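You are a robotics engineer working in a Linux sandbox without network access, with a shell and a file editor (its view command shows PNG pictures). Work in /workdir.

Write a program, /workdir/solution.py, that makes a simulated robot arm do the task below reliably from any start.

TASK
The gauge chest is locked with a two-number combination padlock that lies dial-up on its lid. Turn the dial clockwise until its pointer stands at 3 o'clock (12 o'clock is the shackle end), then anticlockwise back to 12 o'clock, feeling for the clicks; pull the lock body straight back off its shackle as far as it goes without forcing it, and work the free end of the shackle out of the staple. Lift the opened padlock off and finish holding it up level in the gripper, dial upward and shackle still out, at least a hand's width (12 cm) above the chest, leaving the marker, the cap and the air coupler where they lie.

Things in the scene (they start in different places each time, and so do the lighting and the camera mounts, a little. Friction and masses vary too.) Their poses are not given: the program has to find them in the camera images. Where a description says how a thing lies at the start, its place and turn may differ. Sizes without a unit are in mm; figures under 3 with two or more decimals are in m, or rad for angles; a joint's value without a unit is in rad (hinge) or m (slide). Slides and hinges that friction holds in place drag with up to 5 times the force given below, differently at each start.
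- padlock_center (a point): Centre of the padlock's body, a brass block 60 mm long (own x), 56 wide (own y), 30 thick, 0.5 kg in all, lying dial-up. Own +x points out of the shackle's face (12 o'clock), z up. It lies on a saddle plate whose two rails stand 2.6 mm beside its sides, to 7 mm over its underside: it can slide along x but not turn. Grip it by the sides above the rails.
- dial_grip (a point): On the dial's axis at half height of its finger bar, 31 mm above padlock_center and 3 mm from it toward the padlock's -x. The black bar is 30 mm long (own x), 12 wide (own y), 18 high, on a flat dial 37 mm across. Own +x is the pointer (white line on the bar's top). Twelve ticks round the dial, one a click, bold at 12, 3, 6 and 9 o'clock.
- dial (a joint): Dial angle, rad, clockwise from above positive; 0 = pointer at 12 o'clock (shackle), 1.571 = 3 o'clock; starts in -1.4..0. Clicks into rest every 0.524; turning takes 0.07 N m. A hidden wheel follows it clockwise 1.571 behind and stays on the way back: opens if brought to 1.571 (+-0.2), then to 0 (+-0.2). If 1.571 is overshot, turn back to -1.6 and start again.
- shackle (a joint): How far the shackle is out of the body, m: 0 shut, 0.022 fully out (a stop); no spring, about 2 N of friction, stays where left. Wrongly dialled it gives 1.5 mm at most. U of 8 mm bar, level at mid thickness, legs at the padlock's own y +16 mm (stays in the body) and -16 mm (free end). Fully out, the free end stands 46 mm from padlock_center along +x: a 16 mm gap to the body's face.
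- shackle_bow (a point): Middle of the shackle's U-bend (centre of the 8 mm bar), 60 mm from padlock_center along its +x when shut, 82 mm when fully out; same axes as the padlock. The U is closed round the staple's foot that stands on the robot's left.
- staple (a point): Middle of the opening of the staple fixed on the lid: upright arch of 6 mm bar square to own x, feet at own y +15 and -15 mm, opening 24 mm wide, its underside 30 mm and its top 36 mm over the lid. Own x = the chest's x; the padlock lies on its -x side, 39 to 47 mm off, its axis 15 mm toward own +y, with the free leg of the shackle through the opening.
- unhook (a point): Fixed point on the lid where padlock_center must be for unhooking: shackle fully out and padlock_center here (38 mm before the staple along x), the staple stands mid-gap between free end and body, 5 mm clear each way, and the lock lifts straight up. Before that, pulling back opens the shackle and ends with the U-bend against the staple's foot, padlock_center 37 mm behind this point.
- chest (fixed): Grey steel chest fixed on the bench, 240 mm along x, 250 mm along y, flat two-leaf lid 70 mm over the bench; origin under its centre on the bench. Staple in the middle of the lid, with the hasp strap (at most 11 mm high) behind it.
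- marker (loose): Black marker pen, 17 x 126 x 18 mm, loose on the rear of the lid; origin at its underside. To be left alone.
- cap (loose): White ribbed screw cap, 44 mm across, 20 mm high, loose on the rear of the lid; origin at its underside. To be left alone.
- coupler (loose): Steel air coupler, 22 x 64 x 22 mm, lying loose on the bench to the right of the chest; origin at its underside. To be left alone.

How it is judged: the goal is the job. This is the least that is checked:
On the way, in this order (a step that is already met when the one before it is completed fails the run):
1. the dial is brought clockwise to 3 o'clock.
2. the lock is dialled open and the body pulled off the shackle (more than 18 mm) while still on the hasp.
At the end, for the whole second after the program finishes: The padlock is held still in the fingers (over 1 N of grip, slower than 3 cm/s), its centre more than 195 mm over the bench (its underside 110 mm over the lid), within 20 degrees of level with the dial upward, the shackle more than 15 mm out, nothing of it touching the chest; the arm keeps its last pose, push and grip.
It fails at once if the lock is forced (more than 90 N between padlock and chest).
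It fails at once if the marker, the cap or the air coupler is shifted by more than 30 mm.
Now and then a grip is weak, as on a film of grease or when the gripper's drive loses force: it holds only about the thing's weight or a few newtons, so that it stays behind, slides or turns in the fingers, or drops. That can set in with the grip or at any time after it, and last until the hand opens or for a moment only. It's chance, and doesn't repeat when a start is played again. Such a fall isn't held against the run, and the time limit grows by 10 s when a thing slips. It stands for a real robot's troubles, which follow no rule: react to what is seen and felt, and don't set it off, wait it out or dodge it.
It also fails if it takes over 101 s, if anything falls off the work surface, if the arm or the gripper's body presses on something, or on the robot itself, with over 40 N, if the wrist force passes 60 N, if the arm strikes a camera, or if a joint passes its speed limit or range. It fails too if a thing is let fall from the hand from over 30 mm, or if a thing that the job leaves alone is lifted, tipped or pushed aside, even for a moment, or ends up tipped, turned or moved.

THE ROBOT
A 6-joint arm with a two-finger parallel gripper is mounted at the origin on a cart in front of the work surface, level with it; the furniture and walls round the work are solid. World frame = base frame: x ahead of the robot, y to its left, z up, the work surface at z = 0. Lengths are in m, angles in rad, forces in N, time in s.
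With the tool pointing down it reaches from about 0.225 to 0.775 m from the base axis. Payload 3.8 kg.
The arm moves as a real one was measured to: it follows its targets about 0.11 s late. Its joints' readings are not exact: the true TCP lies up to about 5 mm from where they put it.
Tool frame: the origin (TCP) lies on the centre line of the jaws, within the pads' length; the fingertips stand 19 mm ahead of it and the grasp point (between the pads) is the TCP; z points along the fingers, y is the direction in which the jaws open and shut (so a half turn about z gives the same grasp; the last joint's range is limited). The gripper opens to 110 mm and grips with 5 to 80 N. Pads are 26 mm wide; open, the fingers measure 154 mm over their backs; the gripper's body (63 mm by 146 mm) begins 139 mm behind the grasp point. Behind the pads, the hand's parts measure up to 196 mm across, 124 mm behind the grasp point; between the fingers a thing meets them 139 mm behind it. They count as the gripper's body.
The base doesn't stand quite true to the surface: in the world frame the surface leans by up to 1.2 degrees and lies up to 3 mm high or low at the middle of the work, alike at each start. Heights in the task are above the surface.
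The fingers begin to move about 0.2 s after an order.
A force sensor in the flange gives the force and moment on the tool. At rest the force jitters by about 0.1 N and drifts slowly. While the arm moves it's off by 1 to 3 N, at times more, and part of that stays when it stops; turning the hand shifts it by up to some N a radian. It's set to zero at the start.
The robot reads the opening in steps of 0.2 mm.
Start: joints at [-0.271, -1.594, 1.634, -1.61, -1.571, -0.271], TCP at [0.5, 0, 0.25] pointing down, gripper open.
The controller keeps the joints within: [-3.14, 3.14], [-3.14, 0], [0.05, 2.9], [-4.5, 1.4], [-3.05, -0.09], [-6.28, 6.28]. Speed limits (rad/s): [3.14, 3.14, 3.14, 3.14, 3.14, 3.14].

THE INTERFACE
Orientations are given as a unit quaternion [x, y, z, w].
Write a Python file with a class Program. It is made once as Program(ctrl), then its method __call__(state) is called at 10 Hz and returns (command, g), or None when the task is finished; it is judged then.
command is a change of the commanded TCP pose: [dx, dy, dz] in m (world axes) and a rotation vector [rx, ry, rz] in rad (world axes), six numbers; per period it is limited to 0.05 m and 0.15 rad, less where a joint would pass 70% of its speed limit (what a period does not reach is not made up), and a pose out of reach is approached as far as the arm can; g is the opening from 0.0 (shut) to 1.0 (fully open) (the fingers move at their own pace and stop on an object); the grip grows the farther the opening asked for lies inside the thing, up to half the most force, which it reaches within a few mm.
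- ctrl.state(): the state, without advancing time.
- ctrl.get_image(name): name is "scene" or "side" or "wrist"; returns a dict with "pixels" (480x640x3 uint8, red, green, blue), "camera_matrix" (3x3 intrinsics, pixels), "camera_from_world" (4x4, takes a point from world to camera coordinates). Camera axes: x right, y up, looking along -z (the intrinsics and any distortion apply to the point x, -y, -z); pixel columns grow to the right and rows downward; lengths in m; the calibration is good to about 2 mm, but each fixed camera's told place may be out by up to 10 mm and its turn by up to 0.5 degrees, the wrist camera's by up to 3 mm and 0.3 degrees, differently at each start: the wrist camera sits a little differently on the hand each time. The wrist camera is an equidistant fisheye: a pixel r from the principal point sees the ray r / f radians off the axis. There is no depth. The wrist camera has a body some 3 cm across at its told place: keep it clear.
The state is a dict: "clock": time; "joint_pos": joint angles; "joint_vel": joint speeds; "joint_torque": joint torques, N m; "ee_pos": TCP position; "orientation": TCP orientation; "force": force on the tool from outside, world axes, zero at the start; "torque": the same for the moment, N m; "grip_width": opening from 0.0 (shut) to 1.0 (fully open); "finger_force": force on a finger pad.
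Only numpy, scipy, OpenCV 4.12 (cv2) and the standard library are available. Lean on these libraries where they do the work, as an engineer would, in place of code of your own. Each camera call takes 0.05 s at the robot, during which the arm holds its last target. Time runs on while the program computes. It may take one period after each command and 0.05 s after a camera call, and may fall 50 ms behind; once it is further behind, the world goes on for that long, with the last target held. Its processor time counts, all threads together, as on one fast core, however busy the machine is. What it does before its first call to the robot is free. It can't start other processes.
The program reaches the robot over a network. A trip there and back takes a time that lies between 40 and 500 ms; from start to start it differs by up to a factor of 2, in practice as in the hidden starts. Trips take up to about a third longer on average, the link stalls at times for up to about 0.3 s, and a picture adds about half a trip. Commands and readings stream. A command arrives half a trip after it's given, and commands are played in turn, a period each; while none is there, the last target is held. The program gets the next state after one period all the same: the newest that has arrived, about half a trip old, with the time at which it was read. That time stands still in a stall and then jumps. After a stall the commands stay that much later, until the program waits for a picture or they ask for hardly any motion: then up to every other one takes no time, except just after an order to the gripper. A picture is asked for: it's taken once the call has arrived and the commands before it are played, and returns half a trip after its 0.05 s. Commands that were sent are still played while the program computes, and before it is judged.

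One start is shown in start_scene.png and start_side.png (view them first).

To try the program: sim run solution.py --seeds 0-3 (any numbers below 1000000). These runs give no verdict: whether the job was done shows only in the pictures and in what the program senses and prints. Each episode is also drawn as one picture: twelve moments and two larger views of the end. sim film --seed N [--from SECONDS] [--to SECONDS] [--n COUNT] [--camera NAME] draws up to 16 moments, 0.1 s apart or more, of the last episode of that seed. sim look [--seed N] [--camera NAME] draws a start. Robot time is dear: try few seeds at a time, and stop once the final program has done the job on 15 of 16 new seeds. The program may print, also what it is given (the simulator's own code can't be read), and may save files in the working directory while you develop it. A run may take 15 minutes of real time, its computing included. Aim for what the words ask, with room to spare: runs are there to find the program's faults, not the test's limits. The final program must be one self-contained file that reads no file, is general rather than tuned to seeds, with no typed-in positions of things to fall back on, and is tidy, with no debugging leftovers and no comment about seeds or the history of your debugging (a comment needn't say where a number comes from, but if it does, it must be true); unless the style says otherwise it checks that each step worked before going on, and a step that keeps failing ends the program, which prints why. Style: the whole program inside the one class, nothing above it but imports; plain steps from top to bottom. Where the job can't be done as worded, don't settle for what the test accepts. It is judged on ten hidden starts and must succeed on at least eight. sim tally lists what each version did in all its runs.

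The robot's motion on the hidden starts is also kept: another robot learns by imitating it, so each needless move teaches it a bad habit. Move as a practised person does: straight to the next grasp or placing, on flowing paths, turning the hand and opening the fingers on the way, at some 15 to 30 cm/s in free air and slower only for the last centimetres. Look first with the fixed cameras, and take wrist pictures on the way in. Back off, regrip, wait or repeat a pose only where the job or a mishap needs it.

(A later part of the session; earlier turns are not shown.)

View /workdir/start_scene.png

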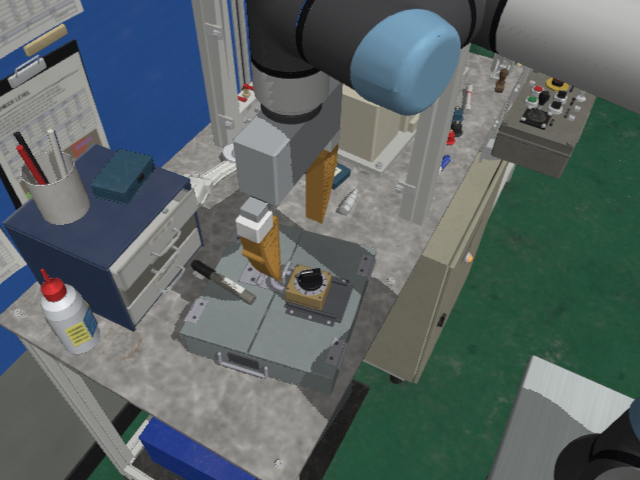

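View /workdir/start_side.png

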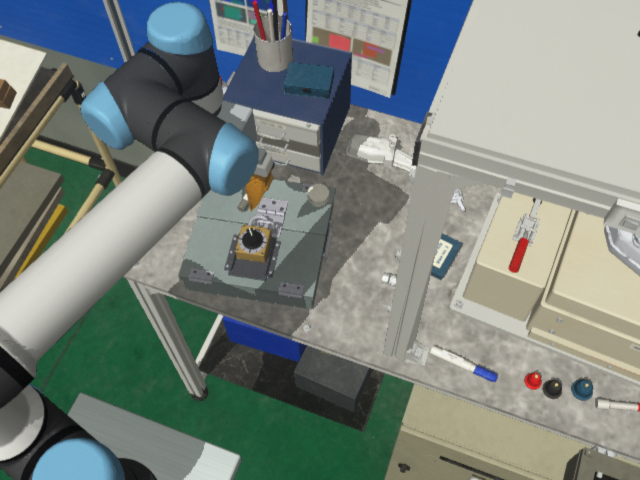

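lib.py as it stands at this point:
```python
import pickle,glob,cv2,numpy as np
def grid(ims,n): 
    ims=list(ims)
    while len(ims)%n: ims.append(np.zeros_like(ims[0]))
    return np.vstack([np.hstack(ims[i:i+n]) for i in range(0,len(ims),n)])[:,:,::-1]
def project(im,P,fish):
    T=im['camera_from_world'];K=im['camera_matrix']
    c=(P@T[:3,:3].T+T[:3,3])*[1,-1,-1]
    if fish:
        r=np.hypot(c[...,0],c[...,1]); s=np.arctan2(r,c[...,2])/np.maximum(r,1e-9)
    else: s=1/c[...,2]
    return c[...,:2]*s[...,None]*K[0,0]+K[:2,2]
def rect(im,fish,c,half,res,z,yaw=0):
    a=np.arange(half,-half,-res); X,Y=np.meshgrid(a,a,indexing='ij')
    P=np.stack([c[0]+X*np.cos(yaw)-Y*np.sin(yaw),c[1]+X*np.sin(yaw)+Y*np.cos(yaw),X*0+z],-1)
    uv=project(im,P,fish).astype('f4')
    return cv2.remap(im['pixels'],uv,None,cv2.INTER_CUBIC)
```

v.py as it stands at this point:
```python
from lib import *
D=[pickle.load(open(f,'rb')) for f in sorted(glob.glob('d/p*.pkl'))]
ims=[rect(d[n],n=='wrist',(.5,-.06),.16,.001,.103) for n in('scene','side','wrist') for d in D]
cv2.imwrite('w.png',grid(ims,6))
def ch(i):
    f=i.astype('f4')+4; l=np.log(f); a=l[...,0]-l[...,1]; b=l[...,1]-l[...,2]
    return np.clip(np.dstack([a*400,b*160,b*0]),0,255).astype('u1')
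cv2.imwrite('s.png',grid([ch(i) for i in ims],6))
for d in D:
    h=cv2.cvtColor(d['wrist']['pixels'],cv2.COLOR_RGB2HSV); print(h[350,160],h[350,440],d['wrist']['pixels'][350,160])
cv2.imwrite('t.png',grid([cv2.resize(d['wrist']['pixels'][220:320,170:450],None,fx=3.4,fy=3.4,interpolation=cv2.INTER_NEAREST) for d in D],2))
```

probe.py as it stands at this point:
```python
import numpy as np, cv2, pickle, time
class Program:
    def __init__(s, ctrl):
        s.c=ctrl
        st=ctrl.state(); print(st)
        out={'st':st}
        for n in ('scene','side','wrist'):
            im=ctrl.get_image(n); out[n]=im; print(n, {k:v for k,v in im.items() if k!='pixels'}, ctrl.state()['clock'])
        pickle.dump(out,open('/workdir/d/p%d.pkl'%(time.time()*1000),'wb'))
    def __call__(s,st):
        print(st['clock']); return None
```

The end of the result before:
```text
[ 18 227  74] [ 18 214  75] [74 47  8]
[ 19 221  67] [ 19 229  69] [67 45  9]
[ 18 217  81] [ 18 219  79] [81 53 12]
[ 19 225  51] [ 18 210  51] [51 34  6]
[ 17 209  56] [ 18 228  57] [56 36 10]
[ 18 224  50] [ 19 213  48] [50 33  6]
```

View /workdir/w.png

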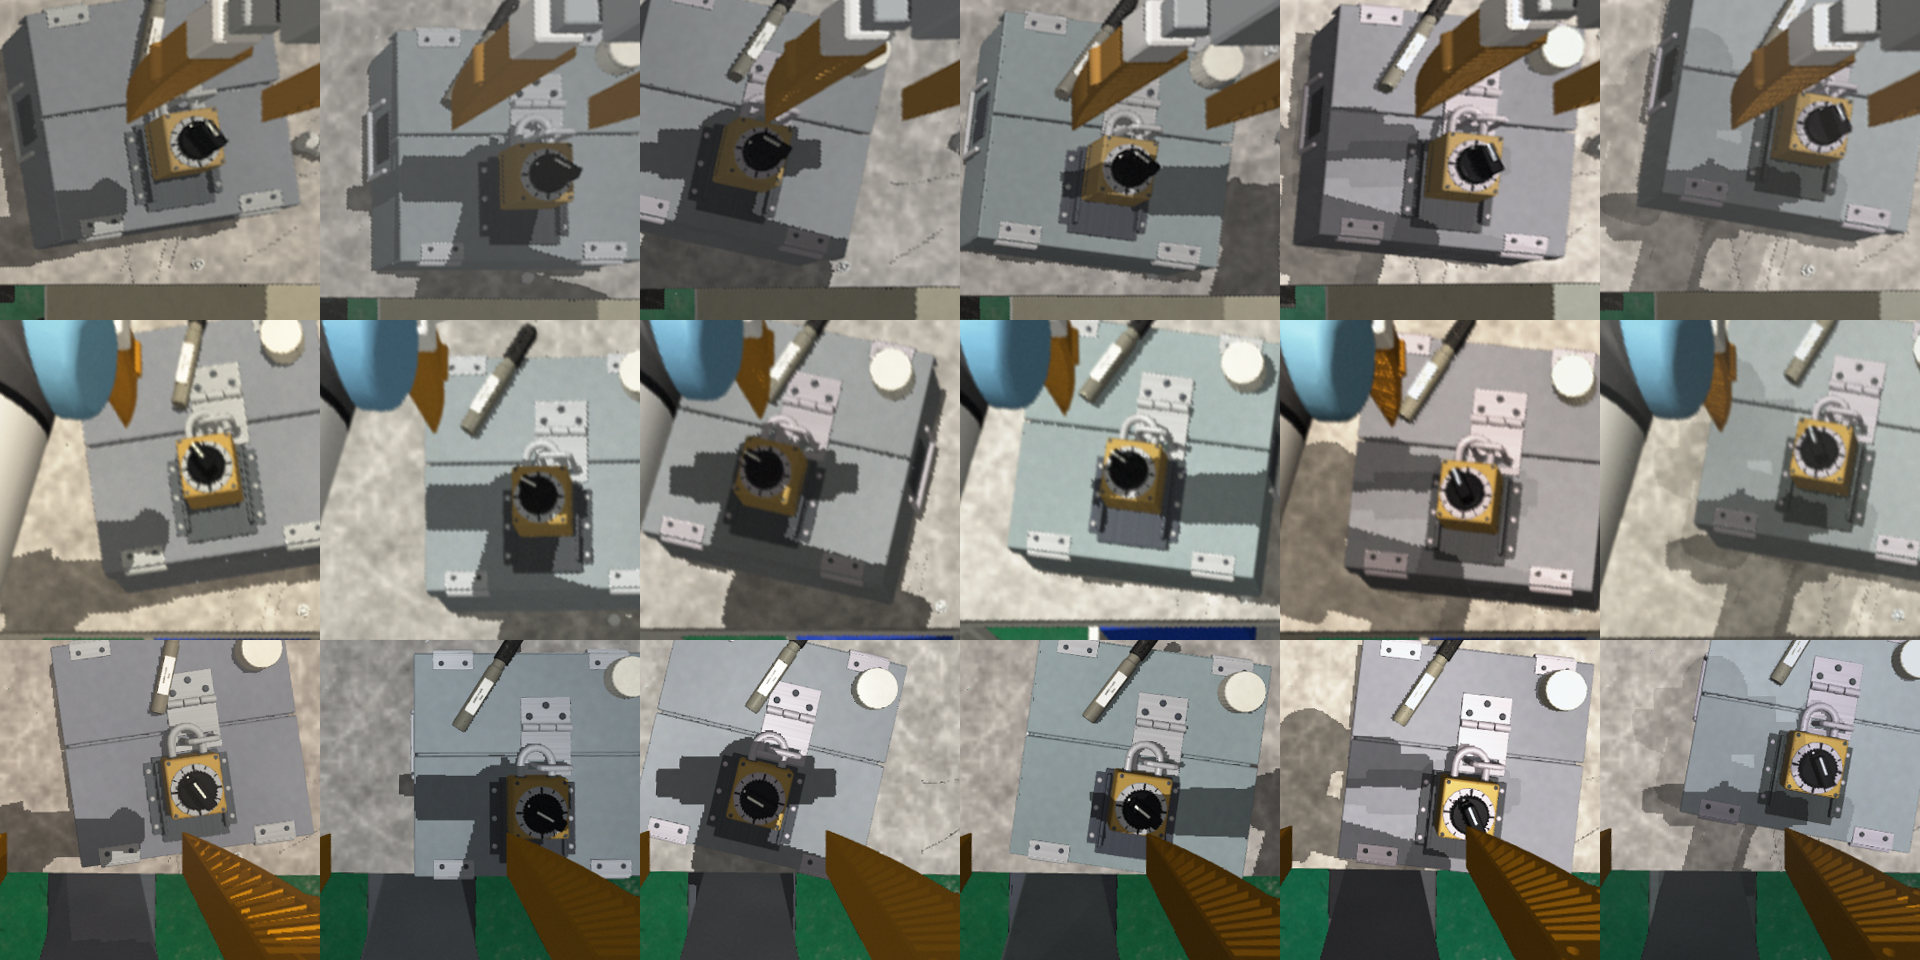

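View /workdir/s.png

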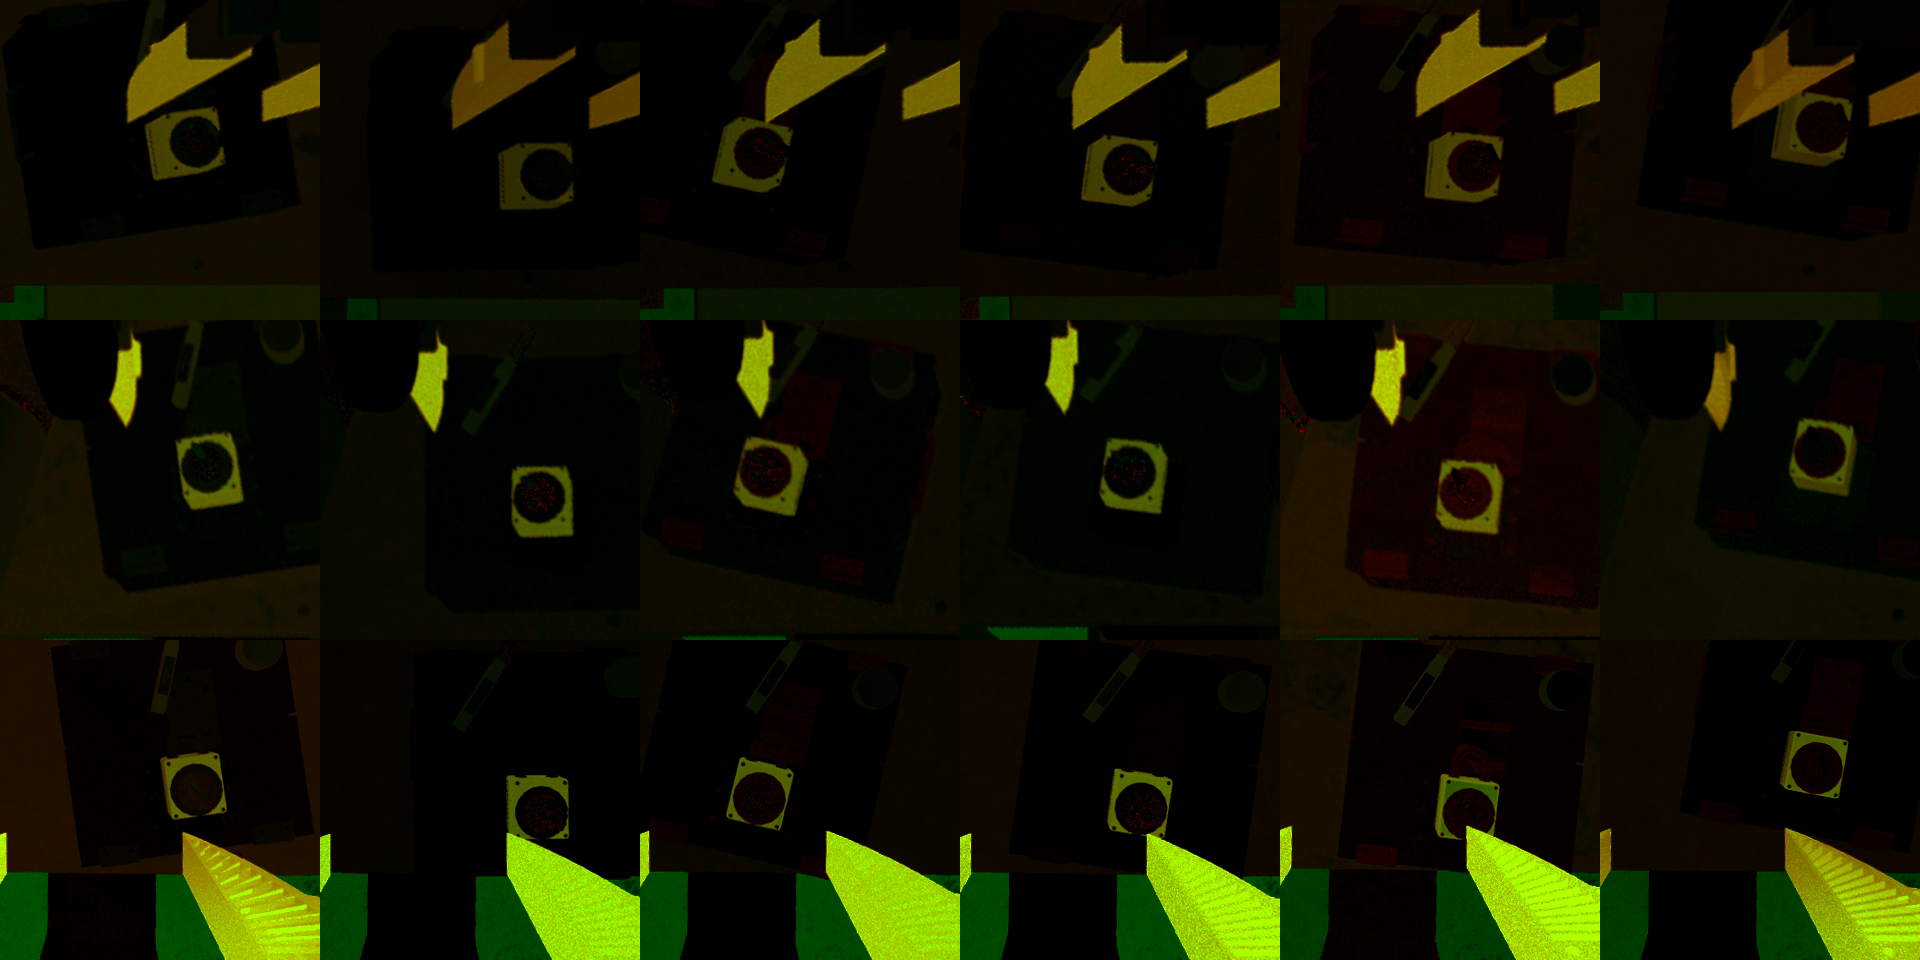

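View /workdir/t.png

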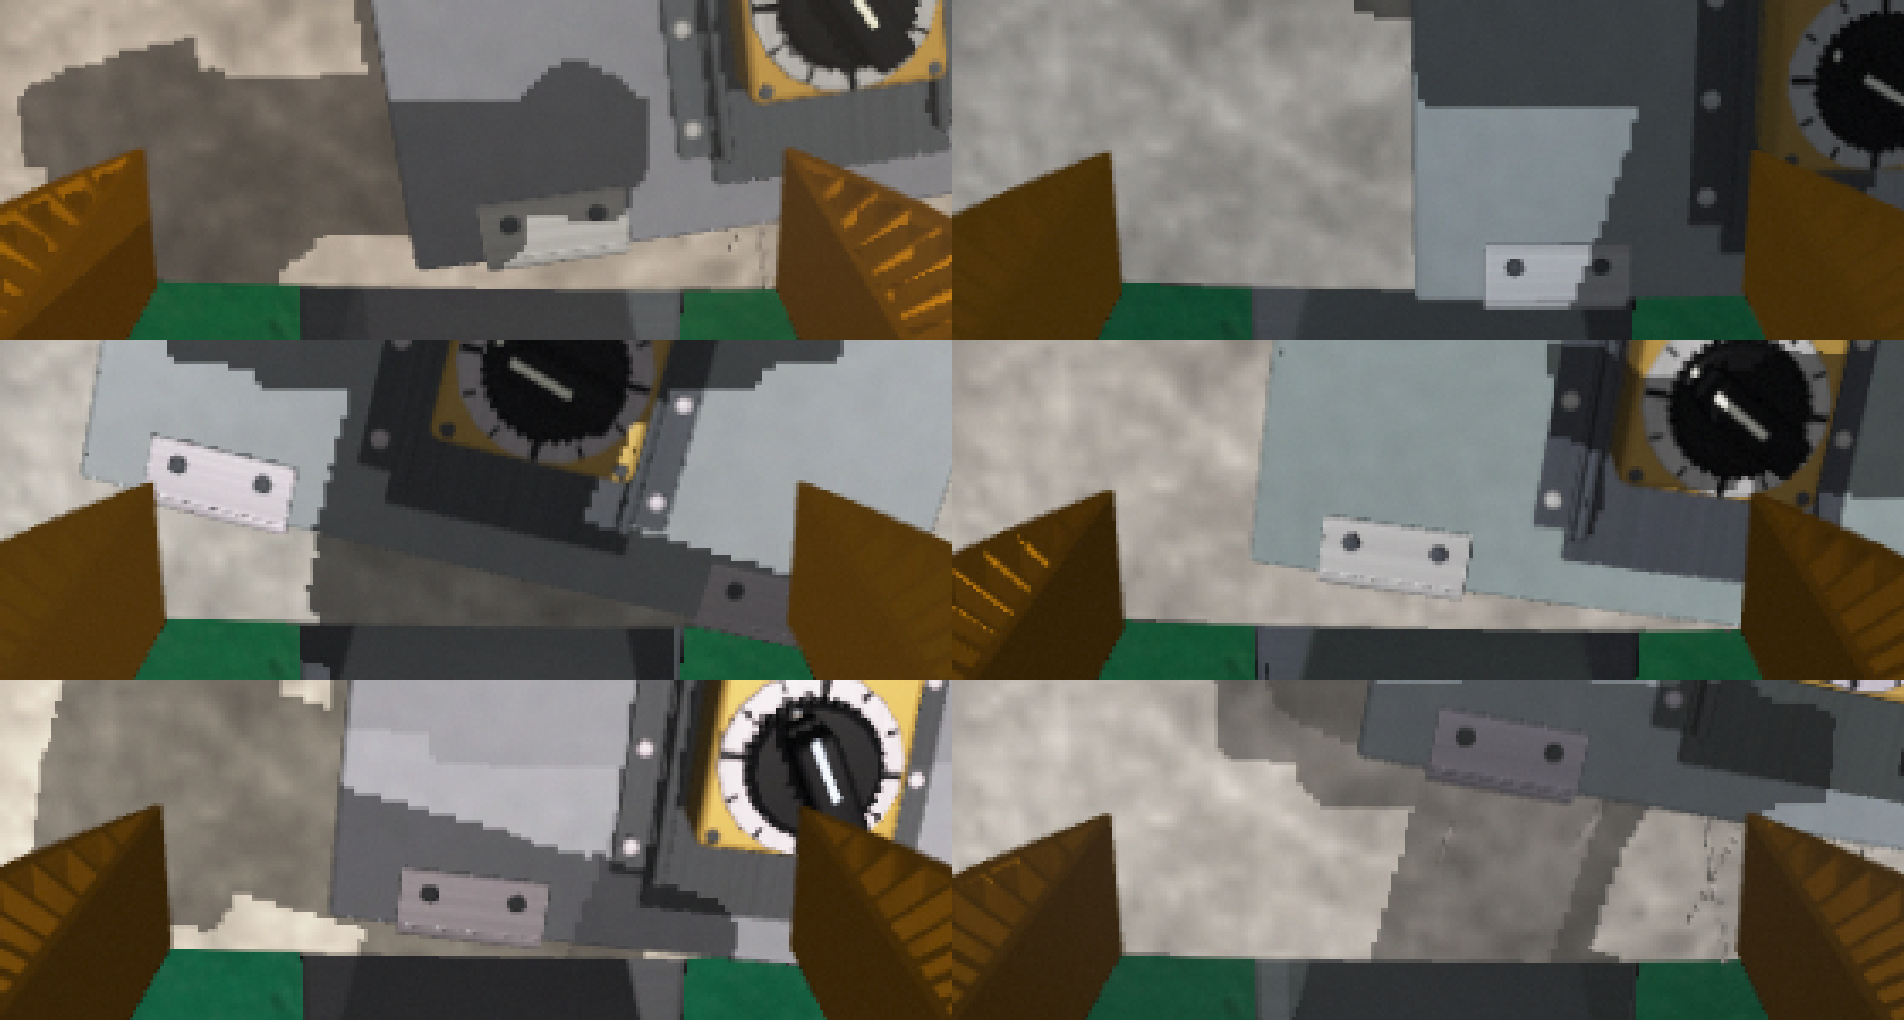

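```bash
cd /workdir; cat >> lib.py <<'E'
def brass(rgb):
    l=np.log(rgb.astype('f4')+4); w=l[...,0]-l[...,2]; rg=l[...,0]-l[...,1]
    return ((w>.45)&(rg>.05)&(rg<.34)).astype('f4')
def coarse(im,fish):
    res=.002;half=.25;c=(.52,0)
    r=rect(im,fish,c,half,res,.103); m=brass(r)
    a=np.arange(20,-21,-1)*res; X,Y=np.meshgrid(a,a,indexing='ij'); best=[]
    for yaw in np.arange(-.7,.71,.1):
        x=X*np.cos(yaw)+Y*np.sin(yaw)-.003; y=-X*np.sin(yaw)+Y*np.cos(yaw)
        t=((abs(x)<.03)&(abs(y)<.028)&(np.hypot(X,Y)>.026)).astype('f4')
        s=cv2.matchTemplate(m,t,cv2.TM_CCOEFF_NORMED); _,v,_,(j,i)=cv2.minMaxLoc(s)
        best.append((v,c[0]+half-(i+20)*res,c[1]+half-(j+20)*res,yaw))
    return np.array(max(best))
E
cat > v.py <<'E'
from lib import *
D=[pickle.load(open(f,'rb')) for f in sorted(glob.glob('d/p*.pkl'))]
for d in D: print(*[coarse(d[n],n=='wrist').round(3) for n in('scene','side','wrist')])
E
python3 v.py
(cat lib.py; cat <<'E'
import time
from scipy.spatial.transform import Rotation as R
class Program:
    def __init__(s, ctrl):
        s.c=ctrl; s.g=s.run(); s.out=[]
    def __call__(s,st):
        s.st=st; return next(s.g,None)
    def move(s,p,yaw,g,n):
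        d=np.r_[np.array(p)-s.p,0,0,yaw-s.yaw]; s.p=np.array(p); s.yaw=yaw
        u=np.diff((1-np.cos(np.linspace(0,np.pi,n+1)))/2)
        for k in u: yield d*k,g
        for k in range(5): yield d*0,g
    def pic(s):
        im=s.c.get_image('wrist'); s.out.append((im,s.c.state(),s.p,s.yaw)); return im
    def run(s):
        s.p=s.st['ee_pos'].copy(); s.yaw=0
        im=s.pic(); v,x,y,yaw=coarse(im,True)
        yield from s.move((x,y,.19),yaw,.8,10); s.pic()
        yield from s.move((x,y,.16),yaw+.7,.35,10); s.pic()
        yield from s.move((x,y,.145),yaw,.8,10); s.pic()
        pickle.dump(s.out,open('/workdir/d/q%d.pkl'%(time.time()*1000),'wb'))
E
) > probe.py; sim run probe.py --seeds 0-3 | cut -c1-200
cat > v.py <<'E'
from lib import *
D=[pickle.load(open(f,'rb')) for f in sorted(glob.glob('d/q*.pkl'))]
cv2.imwrite('w.png',grid([cv2.resize(e[0]['pixels'][140:360,200:420],None,fx=2.9,fy=2.9,interpolation=cv2.INTER_CUBIC) for d in D for e in d[1:]],3))
for d in D:
    for e in d: print(e[1]['ee_pos']-e[2],e[1]['grip_width'],e[1]['force'],e[1]['torque'])
E
python3 v.py
```

View /workdir/w.png

```text
[ 0.5    0.516 -0.094  0.2  ] [ 0.595  0.512 -0.108  0.2  ] [ 0.756  0.512 -0.094  0.2  ]
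[ 0.335  0.566 -0.128  0.3  ] [ 0.537  0.48  -0.12  -0.   ] [ 0.627  0.488 -0.12   0.1  ]
[ 0.454  0.454  0.006 -0.3  ] [ 0.495  0.506 -0.026 -0.3  ] [ 0.799  0.502 -0.018 -0.2  ]
[ 0.463  0.49  -0.066 -0.1  ] [ 0.544  0.506 -0.072 -0.1  ] [ 0.749  0.492 -0.08  -0.1  ]
[ 0.451  0.492 -0.09  -0.1  ] [ 0.605  0.486 -0.086 -0.1  ] [ 0.688  0.488 -0.088 -0.1  ]
[ 0.583  0.532 -0.12  -0.2  ] [ 0.573  0.526 -0.12  -0.2  ] [ 0.765  0.532 -0.116 -0.2  ]
seed 0: ran (6.67 s)
  peaks (forces smoothed over 0.04 s; joint_speed as a share of its limit): {'wrist_N': 0.99, 'joint_speed': 0.34}
seed 1: ran (6.82 s)
  peaks (forces smoothed over 0.04 s; joint_speed as a share of its limit): {'wrist_N': 0.82, 'joint_speed': 0.34}
seed 2: ran (6.78 s)
  peaks (forces smoothed over 0.04 s; joint_speed as a share of its limit): {'wrist_N': 0.74, 'joint_speed': 0.34}
seed 3: ran (6.52 s)
  peaks (forces smoothed over 0.04 s; joint_speed as a share of its limit): {'wrist_N': 0.47, 'joint_speed': 0.34}
seed 0 drawn, picture: /workdir/pics/film_10_0.png
seed 1 drawn, picture: /workdir/pics/film_10_1.png
seed 2 drawn, picture: /workdir/pics/film_10_2.png
seed 3 drawn, picture: /workdir/pics/film_10_3.png
4 run
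[ 3.24777371e-06 -3.09898758e-05 -9.16169295e-06] 0.9995475113122171 [-0.01235167 -0.01754788 -0.12173242] [0.01702698 0.00083826 0.00616262]
[-1.71694296e-05 -1.42398398e-05  1.84827240e-06] 0.7996380090497737 [ 0.20830619 -0.29481839 -0.02238155] [0.00299708 0.00590321 0.02299753]
[-5.28202611e-06 -3.01787423e-05  1.41095949e-05] 0.3509049773755656 [-0.83034893  0.26395599 -0.28420209] [-0.01213304  0.01199404 -0.00293749]
[-2.02525886e-05 -3.96541933e-05  1.76986682e-05] 0.7996380090497737 [-0.05487132 -0.14098465 -0.16130289] [ 0.00271823 -0.00357689 -0.00798294]
[-1.23322304e-05 -1.45252160e-05 -1.89000151e-05] 0.9995475113122171 [-0.00505552  0.04158732 -0.03902725] [-0.00211454 -0.00218375  0.00613293]
[ 2.46430818e-05 -2.86251353e-05  4.90236359e-05] 0.7996380090497737 [ 0.04306891 -0.30597109  0.14876297] [ 0.01470143 -0.02466425  0.00688752]
[ 1.72926319e-05 -2.08746663e-05  9.54876484e-06] 0.3509049773755656 [0.72126117 0.89154247 0.69220347] [-0.00663336 -0.00439798 -0.01998561]
[ 3.63881426e-05 -3.39726888e-05  5.66240403e-05] 0.7996380090497737 [-0.08363258 -0.58891265  0.37213192] [ 0.01035579 -0.01071398 -0.01048656]
[2.77752327e-05 3.62589455e-05 1.56404450e-05] 0.9995475113122171 [-0.1208403   0.08964271 -0.12590658] [-0.01302673 -0.00278412  0.00372328]
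[ 3.52863689e-06  6.56150974e-06 -9.55472245e-06] 0.7996380090497737 [-0.9653453   0.84912597  0.03319312] [ 0.02695502  0.0273223  -0.0186389 ]
[2.39903466e-05 2.17183817e-05 3.80123281e-05] 0.3509049773755656 [-8.10514456 -1.71221563  0.08178107] [-0.05439216  0.27260408 -0.08622995]
[1.99003493e-05 3.73380293e-05 1.49707104e-05] 0.7996380090497737 [-1.17090209  0.23038201  0.08746162] [ 0.01559736  0.03034445 -0.00974006]
[ 6.57122310e-07 -1.42117047e-05  7.24017829e-06] 0.9995475113122171 [-0.00835032  0.12732705 -0.08012747] [ 0.00026239 -0.00366699 -0.0026715 ]
[-2.20756842e-05 -2.39860103e-05 -1.62479797e-05] 0.7996380090497737 [1.25330749 1.35205344 0.40948519] [ 0.00457116 -0.01661948 -0.0157075 ]
[-1.44880932e-05 -1.52592337e-05  1.59300497e-05] 0.3509049773755656 [2.96315171 5.73419414 0.38737871] [ 0.02224665 -0.01916628 -0.05202692]
[-4.35106256e-06 -1.14985042e-05  2.23126495e-05] 0.7996380090497737 [1.30034419 1.01883646 0.75796556] [ 0.00509475 -0.01176391 -0.02782299]
```

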